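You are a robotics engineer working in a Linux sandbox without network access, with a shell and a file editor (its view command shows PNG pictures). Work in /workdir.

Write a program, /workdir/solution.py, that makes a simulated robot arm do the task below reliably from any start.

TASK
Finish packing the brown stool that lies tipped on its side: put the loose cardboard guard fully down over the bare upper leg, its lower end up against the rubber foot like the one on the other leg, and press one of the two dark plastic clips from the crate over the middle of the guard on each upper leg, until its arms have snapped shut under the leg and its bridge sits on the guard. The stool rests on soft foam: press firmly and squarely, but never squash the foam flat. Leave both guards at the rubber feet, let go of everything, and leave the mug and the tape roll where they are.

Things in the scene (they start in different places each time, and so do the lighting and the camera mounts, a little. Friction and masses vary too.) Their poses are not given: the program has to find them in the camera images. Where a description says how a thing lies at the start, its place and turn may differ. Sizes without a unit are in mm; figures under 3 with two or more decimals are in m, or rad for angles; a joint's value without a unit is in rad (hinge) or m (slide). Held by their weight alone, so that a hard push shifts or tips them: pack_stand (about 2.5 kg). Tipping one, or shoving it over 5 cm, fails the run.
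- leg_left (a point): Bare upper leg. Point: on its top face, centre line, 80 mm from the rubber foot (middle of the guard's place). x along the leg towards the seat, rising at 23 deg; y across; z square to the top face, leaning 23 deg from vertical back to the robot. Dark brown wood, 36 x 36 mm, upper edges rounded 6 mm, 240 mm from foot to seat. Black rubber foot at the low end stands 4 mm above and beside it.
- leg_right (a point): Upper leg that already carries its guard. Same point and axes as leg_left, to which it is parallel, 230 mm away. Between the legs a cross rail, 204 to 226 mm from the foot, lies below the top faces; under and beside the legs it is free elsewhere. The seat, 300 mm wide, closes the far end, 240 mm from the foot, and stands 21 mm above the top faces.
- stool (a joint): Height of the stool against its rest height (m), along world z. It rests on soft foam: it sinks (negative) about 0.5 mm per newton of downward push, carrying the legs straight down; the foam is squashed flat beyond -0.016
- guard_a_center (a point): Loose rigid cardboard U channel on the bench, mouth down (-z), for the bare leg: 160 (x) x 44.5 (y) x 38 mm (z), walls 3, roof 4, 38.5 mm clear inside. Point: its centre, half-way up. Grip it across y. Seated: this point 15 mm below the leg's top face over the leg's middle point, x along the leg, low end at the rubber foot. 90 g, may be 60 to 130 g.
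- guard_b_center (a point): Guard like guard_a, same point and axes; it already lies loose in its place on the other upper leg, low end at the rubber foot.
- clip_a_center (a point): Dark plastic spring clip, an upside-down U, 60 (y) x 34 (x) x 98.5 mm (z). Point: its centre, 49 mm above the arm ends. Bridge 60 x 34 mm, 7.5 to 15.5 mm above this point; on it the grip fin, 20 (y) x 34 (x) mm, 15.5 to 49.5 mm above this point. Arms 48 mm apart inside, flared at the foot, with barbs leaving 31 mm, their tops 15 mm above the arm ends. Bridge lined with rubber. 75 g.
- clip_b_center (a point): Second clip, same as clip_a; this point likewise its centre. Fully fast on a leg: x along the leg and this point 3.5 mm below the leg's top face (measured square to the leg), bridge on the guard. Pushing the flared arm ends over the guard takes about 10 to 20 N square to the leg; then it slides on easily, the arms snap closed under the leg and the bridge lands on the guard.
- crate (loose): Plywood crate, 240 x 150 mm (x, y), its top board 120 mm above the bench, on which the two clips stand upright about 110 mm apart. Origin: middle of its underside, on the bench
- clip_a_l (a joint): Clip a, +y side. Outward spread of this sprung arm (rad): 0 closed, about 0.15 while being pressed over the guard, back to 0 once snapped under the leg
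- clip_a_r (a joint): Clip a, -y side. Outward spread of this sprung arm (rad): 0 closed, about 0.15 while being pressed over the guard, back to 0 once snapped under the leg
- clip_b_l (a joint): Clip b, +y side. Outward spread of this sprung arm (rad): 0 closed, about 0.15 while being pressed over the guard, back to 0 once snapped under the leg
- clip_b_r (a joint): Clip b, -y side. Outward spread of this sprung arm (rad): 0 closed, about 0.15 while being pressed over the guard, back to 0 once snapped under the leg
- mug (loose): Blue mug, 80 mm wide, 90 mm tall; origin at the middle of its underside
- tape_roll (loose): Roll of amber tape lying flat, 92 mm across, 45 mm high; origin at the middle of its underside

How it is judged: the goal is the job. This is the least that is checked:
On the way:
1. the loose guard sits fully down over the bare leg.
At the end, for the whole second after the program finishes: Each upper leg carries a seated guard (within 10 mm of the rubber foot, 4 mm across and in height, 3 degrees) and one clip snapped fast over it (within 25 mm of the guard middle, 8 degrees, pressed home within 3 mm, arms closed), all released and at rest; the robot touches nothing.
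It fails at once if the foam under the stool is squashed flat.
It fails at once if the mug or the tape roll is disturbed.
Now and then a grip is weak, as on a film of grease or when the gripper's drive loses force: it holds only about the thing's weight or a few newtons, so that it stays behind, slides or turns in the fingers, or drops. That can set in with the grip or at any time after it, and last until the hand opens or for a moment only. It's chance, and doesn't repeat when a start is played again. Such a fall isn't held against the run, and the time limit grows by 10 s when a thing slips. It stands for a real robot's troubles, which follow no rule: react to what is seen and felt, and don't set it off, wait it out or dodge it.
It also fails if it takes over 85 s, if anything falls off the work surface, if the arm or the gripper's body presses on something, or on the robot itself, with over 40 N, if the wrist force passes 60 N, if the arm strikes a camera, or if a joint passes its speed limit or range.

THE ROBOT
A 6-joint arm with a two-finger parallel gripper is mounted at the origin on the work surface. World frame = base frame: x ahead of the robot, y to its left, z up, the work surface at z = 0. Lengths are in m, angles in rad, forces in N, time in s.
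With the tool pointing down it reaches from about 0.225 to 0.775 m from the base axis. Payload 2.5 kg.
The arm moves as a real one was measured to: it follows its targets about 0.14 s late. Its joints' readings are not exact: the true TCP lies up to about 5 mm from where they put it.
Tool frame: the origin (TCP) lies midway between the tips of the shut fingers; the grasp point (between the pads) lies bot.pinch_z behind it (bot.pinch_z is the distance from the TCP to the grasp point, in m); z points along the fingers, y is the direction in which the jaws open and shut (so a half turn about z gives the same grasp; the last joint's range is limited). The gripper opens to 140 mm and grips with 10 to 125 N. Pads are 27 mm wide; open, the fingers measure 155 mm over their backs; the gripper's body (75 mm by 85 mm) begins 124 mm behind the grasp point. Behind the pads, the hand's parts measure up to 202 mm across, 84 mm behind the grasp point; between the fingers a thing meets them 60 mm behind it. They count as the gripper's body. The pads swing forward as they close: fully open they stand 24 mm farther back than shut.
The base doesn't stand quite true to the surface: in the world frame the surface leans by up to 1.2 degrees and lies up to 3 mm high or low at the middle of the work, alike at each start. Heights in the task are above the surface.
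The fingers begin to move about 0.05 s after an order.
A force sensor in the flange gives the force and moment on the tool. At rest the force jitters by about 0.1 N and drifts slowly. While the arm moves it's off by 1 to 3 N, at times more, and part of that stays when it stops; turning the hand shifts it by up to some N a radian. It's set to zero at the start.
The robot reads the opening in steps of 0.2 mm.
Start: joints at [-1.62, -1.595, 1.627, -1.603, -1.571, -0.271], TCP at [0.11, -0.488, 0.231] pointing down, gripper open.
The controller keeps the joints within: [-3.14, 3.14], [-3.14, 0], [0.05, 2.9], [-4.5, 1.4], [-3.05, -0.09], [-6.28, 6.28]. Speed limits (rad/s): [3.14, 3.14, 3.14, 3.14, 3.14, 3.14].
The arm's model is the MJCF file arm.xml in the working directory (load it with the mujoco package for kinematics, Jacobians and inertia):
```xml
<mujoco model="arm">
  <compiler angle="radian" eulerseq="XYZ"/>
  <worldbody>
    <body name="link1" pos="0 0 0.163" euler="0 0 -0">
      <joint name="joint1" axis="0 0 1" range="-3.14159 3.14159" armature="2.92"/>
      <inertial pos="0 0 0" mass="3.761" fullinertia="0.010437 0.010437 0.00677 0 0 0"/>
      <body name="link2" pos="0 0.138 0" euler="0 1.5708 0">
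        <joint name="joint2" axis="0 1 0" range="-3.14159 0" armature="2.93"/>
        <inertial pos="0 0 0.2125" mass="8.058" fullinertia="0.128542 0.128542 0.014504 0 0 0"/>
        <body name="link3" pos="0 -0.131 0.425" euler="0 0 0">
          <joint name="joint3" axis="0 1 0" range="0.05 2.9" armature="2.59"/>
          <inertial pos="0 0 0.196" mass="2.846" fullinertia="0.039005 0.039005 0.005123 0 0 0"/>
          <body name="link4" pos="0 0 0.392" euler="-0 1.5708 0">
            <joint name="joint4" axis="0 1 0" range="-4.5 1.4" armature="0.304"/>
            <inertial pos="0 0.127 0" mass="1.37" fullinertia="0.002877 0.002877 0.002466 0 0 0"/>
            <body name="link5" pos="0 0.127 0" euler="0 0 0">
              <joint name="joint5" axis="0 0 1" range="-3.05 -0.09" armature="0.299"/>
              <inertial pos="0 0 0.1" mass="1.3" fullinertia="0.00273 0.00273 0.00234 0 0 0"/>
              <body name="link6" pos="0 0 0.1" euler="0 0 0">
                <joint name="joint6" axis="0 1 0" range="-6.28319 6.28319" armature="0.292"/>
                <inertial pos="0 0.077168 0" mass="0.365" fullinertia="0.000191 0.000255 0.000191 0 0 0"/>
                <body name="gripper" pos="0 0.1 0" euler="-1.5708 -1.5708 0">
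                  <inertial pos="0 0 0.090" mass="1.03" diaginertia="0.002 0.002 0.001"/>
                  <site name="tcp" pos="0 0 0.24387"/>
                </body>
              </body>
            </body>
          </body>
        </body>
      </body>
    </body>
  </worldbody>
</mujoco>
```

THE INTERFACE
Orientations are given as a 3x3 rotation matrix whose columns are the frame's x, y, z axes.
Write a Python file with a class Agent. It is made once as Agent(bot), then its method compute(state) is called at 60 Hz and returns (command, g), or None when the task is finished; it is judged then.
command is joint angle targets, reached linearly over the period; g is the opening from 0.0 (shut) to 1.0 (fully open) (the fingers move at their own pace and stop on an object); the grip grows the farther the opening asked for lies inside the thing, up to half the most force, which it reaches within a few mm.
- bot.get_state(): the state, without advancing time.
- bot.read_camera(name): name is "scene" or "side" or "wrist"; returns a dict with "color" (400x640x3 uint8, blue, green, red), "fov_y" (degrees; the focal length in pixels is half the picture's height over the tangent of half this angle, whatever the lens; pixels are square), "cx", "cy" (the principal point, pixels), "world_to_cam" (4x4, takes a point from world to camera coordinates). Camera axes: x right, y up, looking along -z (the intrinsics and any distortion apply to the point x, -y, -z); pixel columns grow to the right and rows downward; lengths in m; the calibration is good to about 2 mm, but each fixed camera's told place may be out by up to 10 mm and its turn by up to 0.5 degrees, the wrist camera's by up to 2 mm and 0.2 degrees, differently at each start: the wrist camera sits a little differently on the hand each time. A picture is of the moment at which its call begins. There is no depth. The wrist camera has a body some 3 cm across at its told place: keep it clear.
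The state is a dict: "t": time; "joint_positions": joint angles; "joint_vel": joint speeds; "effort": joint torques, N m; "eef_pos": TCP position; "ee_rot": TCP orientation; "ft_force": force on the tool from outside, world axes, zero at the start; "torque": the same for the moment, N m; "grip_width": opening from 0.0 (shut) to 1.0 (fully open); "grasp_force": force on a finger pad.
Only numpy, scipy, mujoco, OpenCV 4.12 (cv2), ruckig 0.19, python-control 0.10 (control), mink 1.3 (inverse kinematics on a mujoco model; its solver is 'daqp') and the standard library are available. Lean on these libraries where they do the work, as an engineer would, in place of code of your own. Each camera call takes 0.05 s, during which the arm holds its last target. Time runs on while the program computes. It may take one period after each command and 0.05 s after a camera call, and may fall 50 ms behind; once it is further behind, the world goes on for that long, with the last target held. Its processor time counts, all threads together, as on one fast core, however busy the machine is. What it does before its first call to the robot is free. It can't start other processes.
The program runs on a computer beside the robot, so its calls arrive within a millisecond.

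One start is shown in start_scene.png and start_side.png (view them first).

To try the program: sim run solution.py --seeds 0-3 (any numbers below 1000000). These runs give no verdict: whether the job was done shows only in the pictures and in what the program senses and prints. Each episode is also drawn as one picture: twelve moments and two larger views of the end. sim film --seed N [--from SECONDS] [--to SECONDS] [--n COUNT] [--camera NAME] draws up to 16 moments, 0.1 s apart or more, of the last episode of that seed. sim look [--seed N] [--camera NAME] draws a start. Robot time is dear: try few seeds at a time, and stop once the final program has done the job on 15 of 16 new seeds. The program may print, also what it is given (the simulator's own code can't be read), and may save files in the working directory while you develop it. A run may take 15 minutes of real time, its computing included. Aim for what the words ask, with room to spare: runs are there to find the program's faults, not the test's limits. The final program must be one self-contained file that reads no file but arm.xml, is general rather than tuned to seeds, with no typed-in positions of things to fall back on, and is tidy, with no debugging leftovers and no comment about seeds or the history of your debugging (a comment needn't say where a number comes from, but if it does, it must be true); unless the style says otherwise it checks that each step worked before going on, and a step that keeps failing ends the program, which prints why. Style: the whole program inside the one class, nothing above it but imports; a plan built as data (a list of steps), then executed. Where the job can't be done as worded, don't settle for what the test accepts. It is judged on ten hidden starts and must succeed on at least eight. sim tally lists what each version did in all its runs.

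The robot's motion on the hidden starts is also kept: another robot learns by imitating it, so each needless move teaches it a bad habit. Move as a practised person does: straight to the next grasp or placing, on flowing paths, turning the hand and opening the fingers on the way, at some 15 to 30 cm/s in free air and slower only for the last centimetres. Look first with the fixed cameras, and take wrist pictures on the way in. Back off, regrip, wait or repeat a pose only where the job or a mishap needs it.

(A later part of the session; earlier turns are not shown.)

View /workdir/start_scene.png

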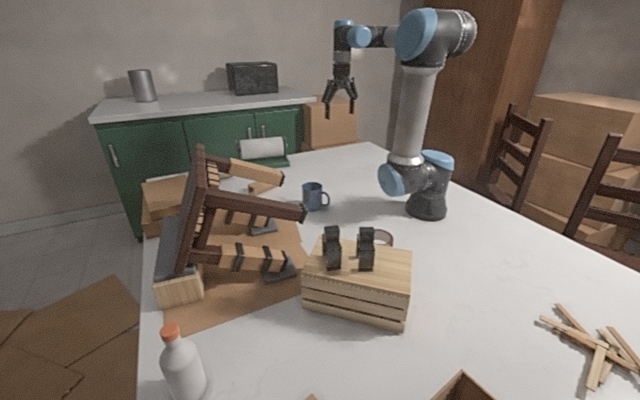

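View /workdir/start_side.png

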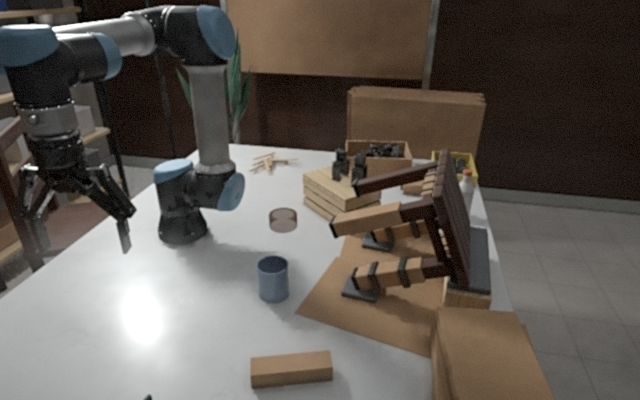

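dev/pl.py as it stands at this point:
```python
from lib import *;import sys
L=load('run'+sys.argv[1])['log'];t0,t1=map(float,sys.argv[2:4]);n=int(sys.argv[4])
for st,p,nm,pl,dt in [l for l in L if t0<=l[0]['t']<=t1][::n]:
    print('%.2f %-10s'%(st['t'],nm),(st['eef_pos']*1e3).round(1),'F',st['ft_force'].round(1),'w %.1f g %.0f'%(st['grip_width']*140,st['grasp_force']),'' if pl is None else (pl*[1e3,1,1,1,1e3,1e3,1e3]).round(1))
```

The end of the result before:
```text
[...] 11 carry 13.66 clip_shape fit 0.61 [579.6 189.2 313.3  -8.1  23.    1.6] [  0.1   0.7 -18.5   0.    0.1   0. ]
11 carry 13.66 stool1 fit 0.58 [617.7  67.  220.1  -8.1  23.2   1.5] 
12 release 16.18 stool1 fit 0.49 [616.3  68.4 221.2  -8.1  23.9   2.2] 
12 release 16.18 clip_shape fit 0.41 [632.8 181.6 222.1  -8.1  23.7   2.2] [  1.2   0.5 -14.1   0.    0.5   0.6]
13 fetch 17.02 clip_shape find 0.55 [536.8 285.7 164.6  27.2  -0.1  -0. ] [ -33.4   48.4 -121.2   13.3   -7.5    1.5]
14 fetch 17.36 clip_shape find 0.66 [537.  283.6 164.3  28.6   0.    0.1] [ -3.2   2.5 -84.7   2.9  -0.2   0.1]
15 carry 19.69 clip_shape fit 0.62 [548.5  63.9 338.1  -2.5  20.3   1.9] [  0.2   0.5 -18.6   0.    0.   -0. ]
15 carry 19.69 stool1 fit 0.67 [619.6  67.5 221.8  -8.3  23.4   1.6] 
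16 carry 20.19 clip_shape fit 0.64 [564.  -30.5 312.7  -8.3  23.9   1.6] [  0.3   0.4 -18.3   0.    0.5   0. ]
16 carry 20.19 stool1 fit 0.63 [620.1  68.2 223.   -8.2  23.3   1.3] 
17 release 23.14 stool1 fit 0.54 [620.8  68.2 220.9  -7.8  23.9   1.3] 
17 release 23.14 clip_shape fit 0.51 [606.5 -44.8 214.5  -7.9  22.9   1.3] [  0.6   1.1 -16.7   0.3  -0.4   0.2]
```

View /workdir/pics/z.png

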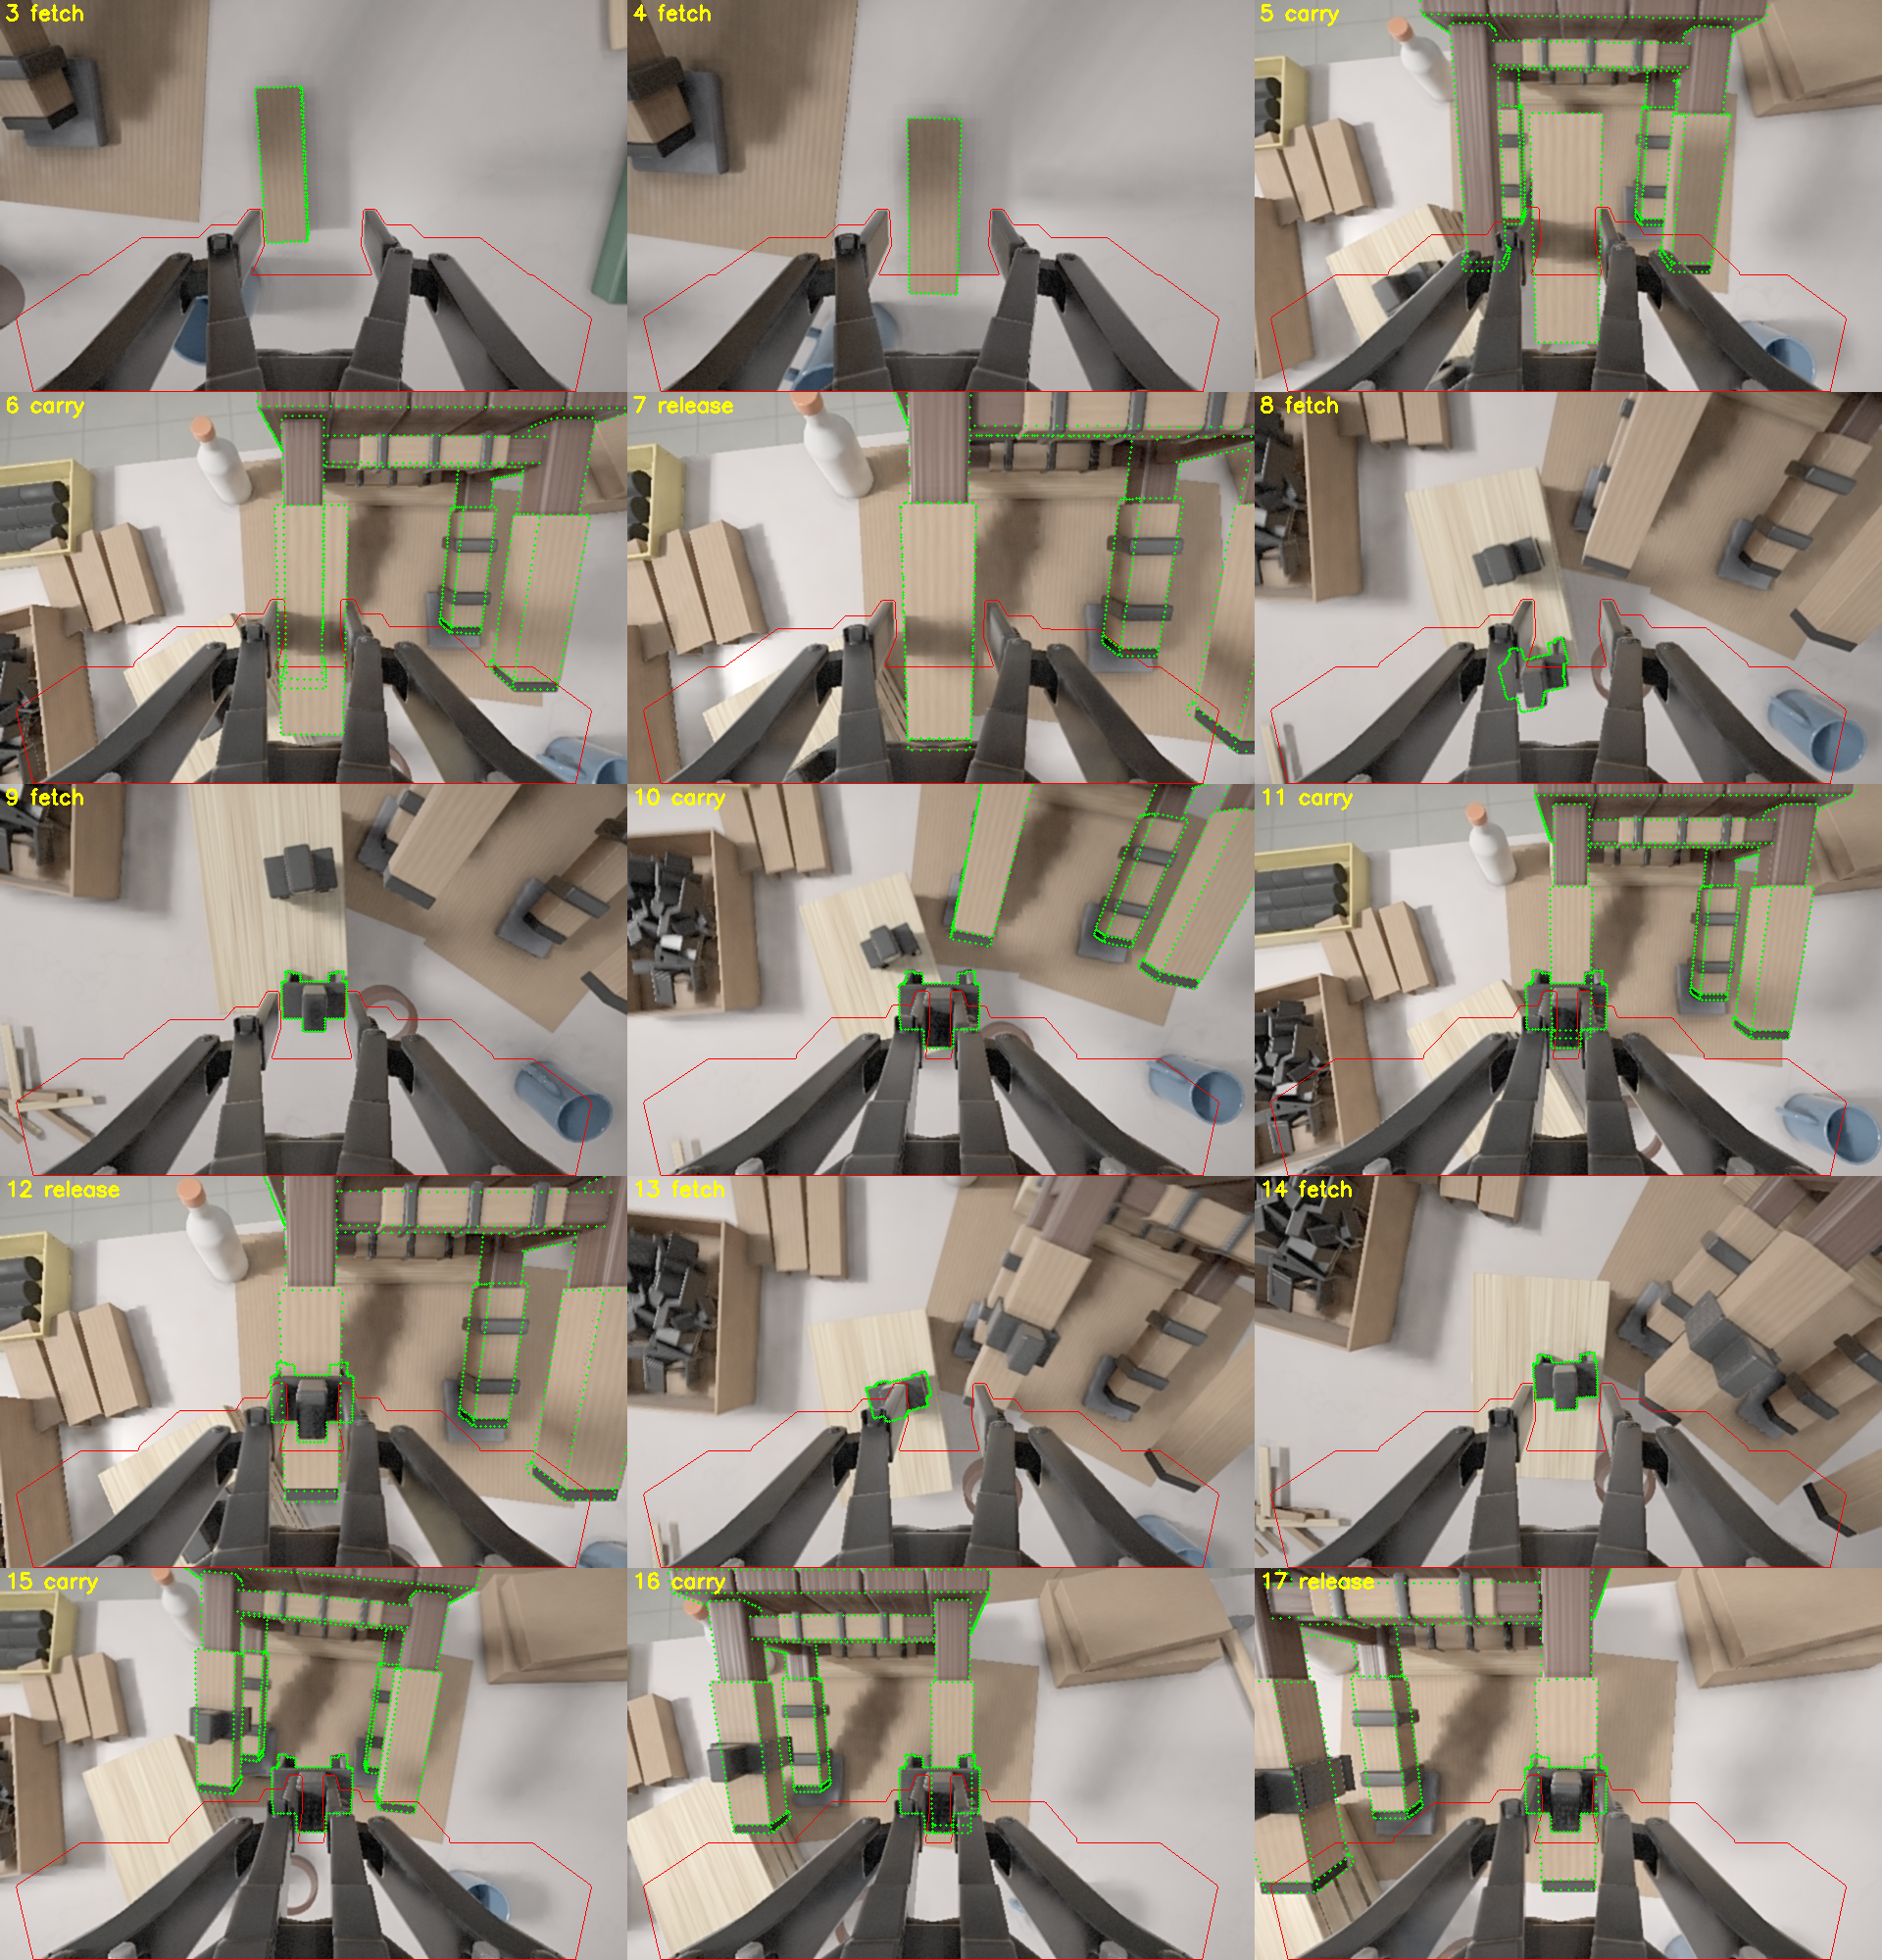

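```bash
cd /workdir/dev; python pl.py 2 3.5 4.8 4; echo; python pl.py 2 6.9 10.2 5; echo; python pl.py 2 14.1 16.3 3; echo;python pl.py 2 20.6 23.3 3
```

View /workdir/pics/film_20_2.png

```text
3.51 fetch      [ 513.6 -268.8    9.8] F [0.1 2.1 0.6] w 74.5 g 0 
3.58 fetch      [ 513.6 -268.9    6.5] F [0.1 3.  0.8] w 74.5 g 0 
3.64 fetch      [ 513.5 -268.8    4.4] F [-0.3  2.3  0.9] w 74.5 g 0 
3.71 fetch      [ 513.6 -268.8    3.4] F [-0.5  2.6  0.5] w 68.6 g 0 
3.77 fetch      [ 513.6 -268.8    3. ] F [-0.8  2.7  0.7] w 52.1 g 0 
3.84 carry      [ 513.9 -269.2    3.5] F [-2.1  3.6  9.2] w 42.0 g 62 
3.91 carry      [ 513.8 -269.1    3.5] F [0.2 1.9 2.1] w 41.8 g 61 
3.98 carry      [ 513.5 -268.7    4.5] F [-0.5  3.2 -2.1] w 41.8 g 61 
4.04 carry      [ 513.3 -268.6    8.6] F [ 1.3  1.9 -3. ] w 41.8 g 61 
4.11 carry      [ 513.3 -268.6   16.5] F [-0.6  2.5 -2.4] w 43.5 g 22 
4.17 carry      [ 513.4 -268.5   28.2] F [-2.7  2.9 -2.5] w 43.7 g 20 
4.24 carry      [ 513.7 -268.2   43.5] F [-0.3  1.9 -2.4] w 43.7 g 20 
4.31 carry      [ 514.1 -266.9   60.8] F [ 0.3  2.2 -1.9] w 43.7 g 20 
4.38 carry      [ 514.6 -264.4   78.7] F [-1.5  1.9 -1.4] w 43.7 g 20 
4.44 carry      [ 515.3 -260.5   96.8] F [-0.1  2.3 -1.5] w 43.7 g 20 
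4.51 carry      [ 516.2 -255.2  114.6] F [-2.7  2.7  0.3] w 43.7 g 20 
4.58 carry      [ 517.2 -248.6  131.9] F [-0.4  3.2 -0.9] w 43.7 g 20 
4.64 carry      [ 518.5 -240.6  148.7] F [ 0.1  1.3 -0.1] w 43.7 g 20 
4.71 carry      [ 519.9 -231.3  164.7] F [0.  0.9 0.2] w 43.7 g 20 
4.78 carry      [ 521.6 -220.8  180. ] F [ 1.7  1.9 -1.8] w 43.7 g 20 

6.91 carry      [624.6 181.9 263.1] F [-1.9  3.  -0.1] w 43.7 g 20 
6.99 seat_guard [626.9 181.8 258. ] F [-1.   2.   0.3] w 43.7 g 20 
7.08 seat_guard [628.4 181.7 253.9] F [-0.8  2.5 -1.7] w 43.7 g 20 [49.5 -0.5  0.  -1.   6.  -0.  45.9]
7.16 seat_guard [629.4 181.7 252.1] F [-1.2  2.7  0.4] w 43.7 g 20 [47.3 -0.2 -0.1  0.1  6.  -0.  43.7]
7.24 seat_guard [630.2 181.6 250.1] F [-1.8  2.4  0.1] w 43.7 g 20 [45.1 -1.  -0.1  0.3  6.  -0.  41.7]
7.33 seat_guard [631.  181.6 248.3] F [-1.9  2.9 -0.2] w 43.7 g 20 [43.2 -0.8 -0.6  0.7  6.  -0.  39.8]
7.41 seat_guard [631.8 181.5 246.5] F [-1.4  3.   0.2] w 43.7 g 20 [41.1 -1.1  0.5 -0.   6.  -0.  37.6]
7.49 seat_guard [632.6 181.5 244.6] F [-1.4  3.1 -0.1] w 43.7 g 20 [39.1 -0.8 -0.2 -0.1  6.  -0.  35.5]
7.58 seat_guard [633.4 181.5 242.7] F [-1.1  2.5  0.1] w 43.7 g 20 [37.  -0.7 -0.4  0.   6.  -0.  33.4]
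7.66 seat_guard [634.2 181.4 240.7] F [-0.7  2.4 -0.6] w 43.7 g 20 [34.9 -0.5 -0.5  0.   6.  -0.  31.4]
7.74 seat_guard [635.1 181.4 238.8] F [-1.1  2.4 -0.7] w 43.7 g 20 [32.8 -1.1 -0.8 -0.8  6.  -0.  29. ]
7.83 seat_guard [635.9 181.3 236.8] F [-1.7  2.5 -0.3] w 43.7 g 20 [30.6 -1.3  0.1 -0.5  6.  -0.  26.9]
7.91 seat_guard [636.8 181.3 234.7] F [-1.5  2.1 -0.4] w 43.7 g 20 [28.4 -1.  -0.9 -0.1  6.  -0.  24.8]
7.99 seat_guard [637.6 181.3 232.8] F [-1.4  2.5  0.1] w 43.7 g 20 [26.3 -0.6 -0.8  0.2  5.7 -0.  22.8]
8.07 seat_guard [638.3 181.2 230.8] F [-1.4  3.2  1.1] w 43.7 g 20 [24.2 -0.1 -0.   0.1  5.3 -0.  20.7]
8.16 seat_guard [638.8 181.2 228.9] F [-1.2  2.6  0.1] w 43.7 g 20 [22.4 -0.1  0.   0.6  5.  -0.  18.9]
8.24 seat_guard [639.2 181.3 226.9] F [-1.6  3.  -0.4] w 43.7 g 20 [20.2 -0.7 -0.4 -0.3  4.5 -0.  16.6]
8.32 seat_guard [639.7 181.3 224.8] F [-0.9  2.7 -0.6] w 43.7 g 20 [18.1 -1.  -0.2 -0.3  4.1 -0.  14.5]
8.41 seat_guard [640.1 181.3 222.7] F [-0.2  2.5  0.1] w 43.7 g 20 [16.  -0.8 -0.3 -0.3  3.7 -0.  12.4]
8.49 seat_guard [640.6 181.3 220.6] F [ 0.   1.7 -0.5] w 43.7 g 20 [13.9  0.7 -0.6 -0.9  3.3 -0.  10. ]
8.57 seat_guard [641.1 181.3 218.3] F [-1.   2.1 -1.3] w 43.7 g 20 [11.6 -0.4 -0.6 -0.7  2.8 -0.   7.8]
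8.66 seat_guard [641.6 181.3 216.1] F [-0.7  2.4 -0.3] w 43.7 g 20 [ 9.4 -0.3 -1.2 -0.5  2.4 -0.   5.6]
8.74 seat_guard [642.1 181.3 213.9] F [-0.4  2.4 -1.1] w 43.7 g 20 [ 7.1 -0.6 -0.7 -1.1  2.  -0.   3.2]
8.82 seat_guard [642.6 181.3 211.7] F [-0.5  1.9 -0.2] w 43.7 g 20 [ 4.9  0.1 -1.2 -0.4  2.  -0.   1.2]
8.91 seat_guard [643.3 181.3 209.5] F [-0.7  2.5 -0.3] w 43.7 g 20 [ 2.6 -0.2 -0.3 -0.3  2.  -0.  -1. ]
8.99 seat_guard [644.1 181.3 207.6] F [-1.4  2.8  0.4] w 43.7 g 20 [ 0.5 -0.4 -0.2 -0.7  2.  -0.  -3.3]
9.07 seat_guard [645.  181.2 205.7] F [-2.8  2.7  2.2] w 43.7 g 20 [-0.7 -0.9 -0.9  2.4  2.  -0.  -4.3]
9.16 seat_guard [645.6 181.2 204.4] F [-1.6  1.4  1.9] w 43.7 g 20 [-2.3 -0.3 -0.9  2.2  2.  -0.  -5.8]
9.24 seat_guard [646.1 181.2 203.1] F [-1.6  2.   1.7] w 43.7 g 20 [-3.8 -0.1 -1.2  1.9  2.  -0.  -7.3]
9.32 seat_guard [646.6 181.2 201.8] F [-5.2  2.2  5.7] w 42.0 g 63 [-5.3  0.3 -1.2  1.2  2.  -0.  -8.8]
9.41 seat_guard [646.9 181.3 200.6] F [-8.5  3.   7. ] w 42.0 g 63 [-4.  -4.1 -0.8  9.4  1.6 -0.  -7.4]
9.49 seat_guard [646.7 181.3 200.8] F [-1.2  2.2  5.5] w 42.0 g 63 [-4.5  0.3 -0.3  6.4  0.9 -0.  -6.2]
9.57 seat_guard [645.7 181.4 201.3] F [-1.6  1.7  4.7] w 42.0 g 63 [-4.3  1.  -1.2  4.6  0.3 -0.  -6.2]
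9.66 seat_guard [644.9 181.5 201.3] F [-0.6  2.1  4.5] w 42.0 g 63 [-4.   1.2 -0.5  4.3 -0.4 -0.  -5.9]
9.74 seat_guard [644.2 181.5 201.2] F [-0.5  2.3  3.5] w 42.0 g 63 [-4.2  1.3 -0.5  3.3 -1.1 -0.  -6. ]
9.82 seat_guard [643.7 181.6 201.1] F [-0.9  2.5  3.5] w 42.0 g 63 [-4.1  1.  -0.3  3.3 -1.7 -0.  -6. ]
9.91 release    [643.1 181.7 200.8] F [0.3 1.9 2.6] w 42.0 g 63 
9.99 release    [642.6 181.8 200.3] F [-0.8  2.5  0.7] w 60.2 g 0 
10.12 fetch      [642.4 181.8 200.2] F [-0.5  2.1  0.7] w 68.6 g 0 

14.11 snap_clip  [598.7 183.5 301.9] F [0.2 2.5 0.2] w 18.0 g 62 [72.3  0.7 -0.2 -0.2  0.  -0.  63.5]
14.16 snap_clip  [599.9 183.4 299.1] F [0.7 2.3 1. ] w 18.0 g 62 [69.   0.8  0.3 -0.2  0.  -0.  60.5]
14.21 snap_clip  [601.1 183.3 296.4] F [-1.4  2.9  0. ] w 18.0 g 62 [66.4  1.  -0.   0.3  0.  -0.  57.5]
14.26 snap_clip  [602.3 183.3 293.8] F [-1.1  2.8  0. ] w 18.0 g 62 [63.1 -0.5  0.1 -0.   0.  -0.  54.5]
14.31 snap_clip  [603.4 183.2 291.1] F [-0.4  3.8 -0.2] w 18.0 g 62 [60.2 -0.6  0.2 -0.4  0.  -0.  51.5]
14.36 snap_clip  [604.6 183.1 288.3] F [-1.1  2.1  0.3] w 18.0 g 62 [57.2  0.1  1.  -0.7  0.  -0.  48.5]
14.41 snap_clip  [605.8 183.  285.6] F [-0.5  2.4  0.6] w 18.0 g 62 [54.3  0.4 -0.5  0.   0.  -0.  45.5]
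14.46 snap_clip  [607.  182.9 282.9] F [-2.4  3.1  2.3] w 18.0 g 62 [51.6  0.4 -0.2  0.6  0.  -0.  42.5]
14.51 snap_clip  [608.2 182.9 280.4] F [-4.2  2.4  5.1] w 18.0 g 62 [50.  -0.2 -0.2  3.9  0.  -0.  39.6]
14.56 snap_clip  [609.3 182.8 278. ] F [-6.5  3.6  8.2] w 18.0 g 63 [48.4 -1.8 -0.4  7.3  0.  -0.  38.1]
14.61 snap_clip  [610.2 182.9 275.8] F [-8.5  3.9 13. ] w 18.0 g 63 [47.5 -2.1  0.8 11.1  0.  -0.  37.1]
14.66 snap_clip  [610.7 182.9 274.2] F [-9.4  4.1 15. ] w 18.0 g 63 [47.1 -2.   0.6 14.5  0.  -0.  36.5]
14.71 snap_clip  [611.  182.8 272.8] F [-3.1  2.5  8.2] w 18.0 g 62 [45.4 -0.5 -0.1 13.4  0.  -0.  34.9]
14.76 snap_clip  [611.  182.8 270.9] F [-1.7  3.1  1.1] w 18.0 g 62 [40.4  1.2  0.2  4.3  0.  -0.  31.9]
14.81 snap_clip  [611.4 182.8 268.8] F [-2.1  2.9  1.2] w 18.0 g 62 [37.  -0.5  0.4  1.6  0.  -0.  28.9]
14.86 snap_clip  [612.4 182.7 266.7] F [-2.2  3.2  1.6] w 18.0 g 62 [34.6 -0.7 -0.2  1.5  0.  -0.  25.9]
14.91 snap_clip  [613.8 182.6 264.3] F [-2.3  3.1  1.3] w 18.0 g 62 [32.1 -0.3  0.4  1.6  0.  -0.  22.9]
14.96 snap_clip  [615.2 182.5 261.9] F [-2.3  2.7  1.5] w 18.0 g 62 [29.2 -0.8  0.1  1.4  0.  -0.  19.9]
15.01 snap_clip  [616.6 182.3 259.2] F [-2.3  3.   2. ] w 18.0 g 62 [26.5 -0.7 -0.   1.9  0.  -0.  16.9]
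15.06 snap_clip  [617.9 182.2 256.6] F [-2.1  3.3  1.8] w 18.0 g 62 [23.5 -0.7 -0.   2.   0.  -0.  13.9]
15.11 snap_clip  [619.1 182.1 253.8] F [-3.2  3.3  1.5] w 18.0 g 62 [20.5 -0.8  0.7  1.9  0.  -0.  10.9]
15.16 snap_clip  [620.3 182.  251.1] F [-2.2  3.6  1.4] w 18.0 g 62 [17.6 -0.6  0.3  2.2  0.  -0.  10.7]
15.21 snap_clip  [621.2 181.9 248.8] F [-1.2  3.6  0.6] w 18.0 g 62 [14.4 -0.7  0.7  1.1  0.  -0.   8. ]
15.26 snap_clip  [622.  181.9 247. ] F [-2.   3.2  1.1] w 18.0 g 62 [12.5 -0.1  0.6  1.1  0.  -0.   5.7]
15.31 snap_clip  [622.9 181.8 245.1] F [-1.3  3.4  1.6] w 18.0 g 62 [10.6 -0.5  0.3  1.4  0.  -0.   3.9]
15.36 snap_clip  [623.8 181.7 243.2] F [-1.8  3.9  1.9] w 18.0 g 62 [ 8.7  0.2  0.9  1.8  0.  -0.   1.9]
15.41 snap_clip  [624.6 181.7 241.4] F [-0.7  2.8  2.3] w 18.0 g 62 [ 6.7  0.1  0.8  2.   0.  -0.  -0.1]
15.46 snap_clip  [625.3 181.7 239.5] F [-1.2  4.1  1.4] w 18.0 g 62 [ 4.8  0.8  0.5  1.9  0.  -0.  -2.1]
15.51 snap_clip  [626.  181.5 237.5] F [-1.8  3.8  1.1] w 18.0 g 62 [ 2.6  0.1  0.5  1.8  0.  -0.  -4.1]
15.56 snap_clip  [626.8 181.5 235.7] F [-8.6  3.   6.8] w 18.0 g 63 [-0.  -0.6  0.3  0.9  0.  -0.  -6.5]
15.61 snap_clip  [627.5 181.6 234. ] F [-9.3  3.4  7.4] w 18.0 g 63 [ 0.9 -4.2 -0.1  8.8  0.  -0.  -5.8]
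15.66 snap_clip  [627.9 181.7 232.6] F [-8.5  4.7  7.5] w 18.0 g 63 [-0.5 -4.6  0.4  9.8  0.  -0.  -6.6]
15.71 snap_clip  [628.2 181.7 232. ] F [-9.   4.1  9.7] w 18.0 g 63 [-0.9 -4.   1.3 10.6  0.  -0.  -7.3]
15.76 snap_clip  [628.3 181.8 231.4] F [-9.5  4.9 10.8] w 18.0 g 63 [-0.6 -3.8  0.8 12.5  0.  -0.  -7.2]
15.81 snap_clip  [628.3 181.8 231. ] F [-8.9  4.7 10.4] w 18.0 g 63 [-0.8 -3.9  1.2 13.2  0.  -0.  -7.3]
15.86 snap_clip  [628.2 181.9 230.8] F [-8.1  4.9 10.9] w 18.0 g 63 [-1.  -3.2  1.4 13.1  0.  -0.  -5.3]
15.91 snap_clip  [628.  181.9 231. ] F [-3.1  5.4  8.7] w 18.0 g 63 [-1.2 -1.4  1.8 11.5  0.  -0.  -3.3]
15.96 snap_clip  [627.7 181.8 232. ] F [-0.6  3.9  7.3] w 18.0 g 62 [-1.3  2.2  2.4  7.9  0.  -0.  -1.9]
16.01 snap_clip  [627.  181.7 233. ] F [-0.8  2.5  5.2] w 18.0 g 62 [-1.   2.5  0.8  5.6  0.  -0.  -1.6]
16.06 release    [626.6 181.7 233.9] F [-0.9  3.2  3.9] w 18.0 g 62 
16.11 release    [626.3 181.7 234.3] F [-1.8  2.5  0.9] w 23.9 g 0 
16.16 release    [626.1 181.6 234.5] F [-1.3  2.9  0.8] w 36.1 g 0 
16.26 fetch      [626.1 181.6 234.8] F [-0.6  2.7  0.3] w 43.9 g 0 

20.61 carry      [569.6 -42.8 301.3] F [-0.8  3.7  0.2] w 18.0 g 67 
20.66 snap_clip  [570.9 -42.8 298.4] F [-0.6  3.2  0.3] w 18.0 g 67 [70.9 -0.1  0.5  0.1  0.   0.  62.5]
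20.71 snap_clip  [572.1 -42.9 295.8] F [-0.2  3.2 -0.3] w 18.0 g 67 [67.9  0.3  0.5 -0.3  0.   0.  59.5]
20.76 snap_clip  [573.3 -43.  293.2] F [-1.2  3.4  0.8] w 18.0 g 67 [65.2  0.3  0.2  0.2  0.   0.  56.5]
20.81 snap_clip  [574.5 -43.1 290.5] F [-1.6  2.6 -0.1] w 18.0 g 67 [62.3  0.2  0.6  0.4  0.   0.  53.5]
20.86 snap_clip  [575.6 -43.2 287.8] F [-1.4  1.8 -0.4] w 18.0 g 67 [59.4 -0.4 -0.5  0.6  0.   0.  50.5]
20.91 snap_clip  [576.8 -43.3 285.1] F [-1.6  2.7  0.9] w 18.0 g 67 [56.2  0.  -0.7  0.1  0.   0.  47.5]
20.96 snap_clip  [578.  -43.4 282.4] F [-0.4  2.2  0.3] w 18.0 g 67 [53.6 -0.1 -0.1  0.9  0.   0.  44.5]
21.01 snap_clip  [579.1 -43.5 279.6] F [-0.3  3.6  0.9] w 18.0 g 67 [50.4  0.6 -0.2  0.   0.   0.  41.5]
21.06 snap_clip  [580.4 -43.6 277. ] F [-3.1  4.1  4. ] w 18.0 g 67 [48.4  0.5  1.1  2.3  0.   0.  38.5]
21.11 snap_clip  [581.6 -43.8 274.5] F [-5.3  3.8  7.4] w 18.0 g 68 [46.9 -0.3  0.8  5.6  0.   0.  36.3]
21.16 snap_clip  [582.6 -43.9 272.1] F [-7.9  3.1  9.1] w 18.0 g 69 [45.7 -1.4 -0.1  9.9  0.   0.  35.2]
21.21 snap_clip  [583.2 -43.9 270.2] F [-9.9  3.1 12.1] w 18.0 g 70 [44.7 -2.7 -0.5 13.1  0.   0.  34.3]
21.26 snap_clip  [583.6 -44.  268.8] F [-11.5   4.3  15.1] w 18.0 g 70 [44.3 -3.2 -0.1 16.4  0.   0.  34. ]
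21.31 snap_clip  [583.7 -44.  267.8] F [-10.3   4.2  16. ] w 18.0 g 70 [43.9 -2.9  0.4 18.   0.   0.  33.6]
21.36 snap_clip  [583.7 -44.  267.1] F [-10.7   3.7  17.9] w 18.0 g 70 [43.9 -1.9  0.2 19.1  0.   0.  33.3]
21.41 snap_clip  [583.6 -44.  266.6] F [-9.8  3.2 17.6] w 18.0 g 71 [43.9 -1.5  0.  20.   0.   0.  33.2]
21.46 snap_clip  [583.5 -44.  266.3] F [-9.3  3.4 18.5] w 18.0 g 70 [43.6 -0.7 -0.2 19.8  0.   0.  32.9]
21.51 snap_clip  [583.4 -43.9 266. ] F [-9.   3.5 19. ] w 18.0 g 70 [43.8  0.1 -0.2 20.5  0.   0.  32.8]
21.56 snap_clip  [583.3 -43.9 265.8] F [-8.9  3.3 19.2] w 18.0 g 70 [43.8  0.4  0.  20.8  0.   0.  32.8]
21.61 snap_clip  [583.3 -43.9 265.7] F [-8.4  3.3 19.2] w 18.0 g 70 [43.8  0.7 -0.3 20.8  0.   0.  32.7]
21.66 snap_clip  [583.2 -43.9 265.6] F [-8.   3.1 19.9] w 18.0 g 70 [43.8  1.3 -0.2 20.8  0.   0.  32.6]
21.71 snap_clip  [583.2 -43.9 265.5] F [-1.6  2.4 11.5] w 18.0 g 66 [43.9  1.6 -0.2 21.1  0.   0.  32.6]
21.76 snap_clip  [583.1 -43.8 265.1] F [-2.4  2.8 12. ] w 18.0 g 66 [40.4  3.  -0.5 13.1  0.   0.  29.8]
21.81 snap_clip  [583.  -43.6 263.3] F [-1.2  1.9  0.7] w 18.0 g 65 [35.8  1.5 -0.5  4.9  0.   0.  27.5]
21.86 snap_clip  [583.7 -43.8 261.5] F [-1.2  1.3  1.4] w 18.0 g 65 [32.   0.8 -1.3  0.8  0.   0.  24.5]
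21.91 snap_clip  [585.1 -43.9 259.7] F [-1.9  1.6  1.8] w 18.0 g 65 [30.3  0.9 -1.7  1.8  0.   0.  21.5]
21.96 snap_clip  [586.8 -44.1 257.6] F [-1.7  1.3  1.3] w 18.0 g 65 [27.8  0.2 -1.2  1.9  0.   0.  18.5]
22.01 snap_clip  [588.4 -44.3 255.2] F [-0.9  1.5  1.5] w 18.0 g 65 [24.8  0.4 -1.4  1.4  0.   0.  15.5]
22.06 snap_clip  [589.9 -44.4 252.7] F [-0.4  1.9  0.9] w 18.0 g 65 [22.   0.4 -1.3  1.6  0.   0.  12.5]
22.11 snap_clip  [591.3 -44.6 250.1] F [-1.5  2.5  2. ] w 18.0 g 65 [19.   1.2 -0.7  1.1  0.   0.  11.2]
22.16 snap_clip  [592.5 -44.7 247.6] F [-2.5  2.3  1.5] w 18.0 g 65 [16.4  0.5 -0.1  2.2  0.   0.   9.7]
22.21 snap_clip  [593.3 -44.7 245.8] F [-1.6  3.1  2.1] w 18.0 g 65 [14.  -0.1 -0.1  2.   0.   0.   7.3]
22.26 snap_clip  [594.2 -44.8 244.1] F [-1.6  1.9  1.6] w 18.0 g 65 [12.1  0.5 -0.2  1.7  0.   0.   5.3]
22.31 snap_clip  [595.  -44.9 242.2] F [-1.5  2.7  1.3] w 18.0 g 65 [10.3  0.4 -0.6  2.2  0.   0.   3.5]
22.36 snap_clip  [595.8 -45.  240.4] F [-1.5  2.4  1.3] w 18.0 g 65 [ 8.1  0.5 -0.5  1.7  0.   0.   1.3]
22.41 snap_clip  [596.5 -45.  238.6] F [-1.5  1.1  1.8] w 18.0 g 65 [ 6.1  0.8 -1.   1.6  0.   0.  -0.7]
22.46 snap_clip  [597.4 -45.1 236.7] F [-2.2  1.3  1.5] w 18.0 g 65 [ 4.  -0.1 -1.8  1.6  0.   0.  -2.7]
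22.51 snap_clip  [598.2 -45.2 234.8] F [-2.   2.2  0.9] w 18.0 g 65 [ 2.  -0.3 -1.2  1.8  0.   0.  -4.7]
22.56 snap_clip  [598.9 -45.2 232.9] F [-1.1  1.8  0.1] w 18.0 g 65 [-0.6 -0.1 -1.1  0.5  0.   0.  -7.1]
22.61 snap_clip  [599.8 -45.3 230.9] F [-8.8  2.6 13.7] w 18.0 g 68 [-2.9  0.2 -1.3  0.1  0.   0.  -9.5]
22.66 snap_clip  [600.6 -45.4 229.2] F [-8.8  3.3  6.9] w 18.0 g 67 [-1.  -2.7 -0.9 10.6  0.   0.  -8. ]
22.71 snap_clip  [600.9 -45.4 227.8] F [-9.1  2.9  8.2] w 18.0 g 67 [-3.6 -4.  -0.8  9.   0.   0.  -9.7]
22.76 snap_clip  [601.2 -45.6 227.1] F [-10.    1.6  10.5] w 18.0 g 67 [-3.2 -3.9 -1.3 11.8  0.   0.  -9.8]
22.81 snap_clip  [601.3 -45.6 226.5] F [-9.5  2.4 10.7] w 18.0 g 67 [-3.1 -3.4 -2.2 13.5  0.   0.  -8.9]
22.86 snap_clip  [601.2 -45.6 226.2] F [-6.1  2.2  9.3] w 18.0 g 67 [-3.7 -2.6 -1.3 12.6  0.   0.  -6.9]
22.91 snap_clip  [600.9 -45.6 226.7] F [-1.6  1.4  7.5] w 18.0 g 66 [-4.2  0.8 -1.4  9.2  0.   0.  -4.9]
22.96 snap_clip  [600.4 -45.4 227.7] F [-2.   2.7  4.6] w 18.0 g 65 [-4.   2.8 -1.   6.3  0.   0.  -4.6]
23.01 release    [599.8 -45.3 228.7] F [-1.3  2.6  3.9] w 18.0 g 65 
23.06 release    [599.5 -45.3 229.4] F [-1.6  3.3  0.8] w 20.2 g 2 
23.11 release    [599.3 -45.3 229.6] F [-1.4  2.   1.1] w 32.1 g 0 
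23.21 withdraw   [599.2 -45.2 229.7] F [-1.   2.7  1. ] w 43.9 g 0 
23.26 withdraw   [599.1 -45.2 229.8] F [-1.3  2.6  0.7] w 43.9 g 0
```

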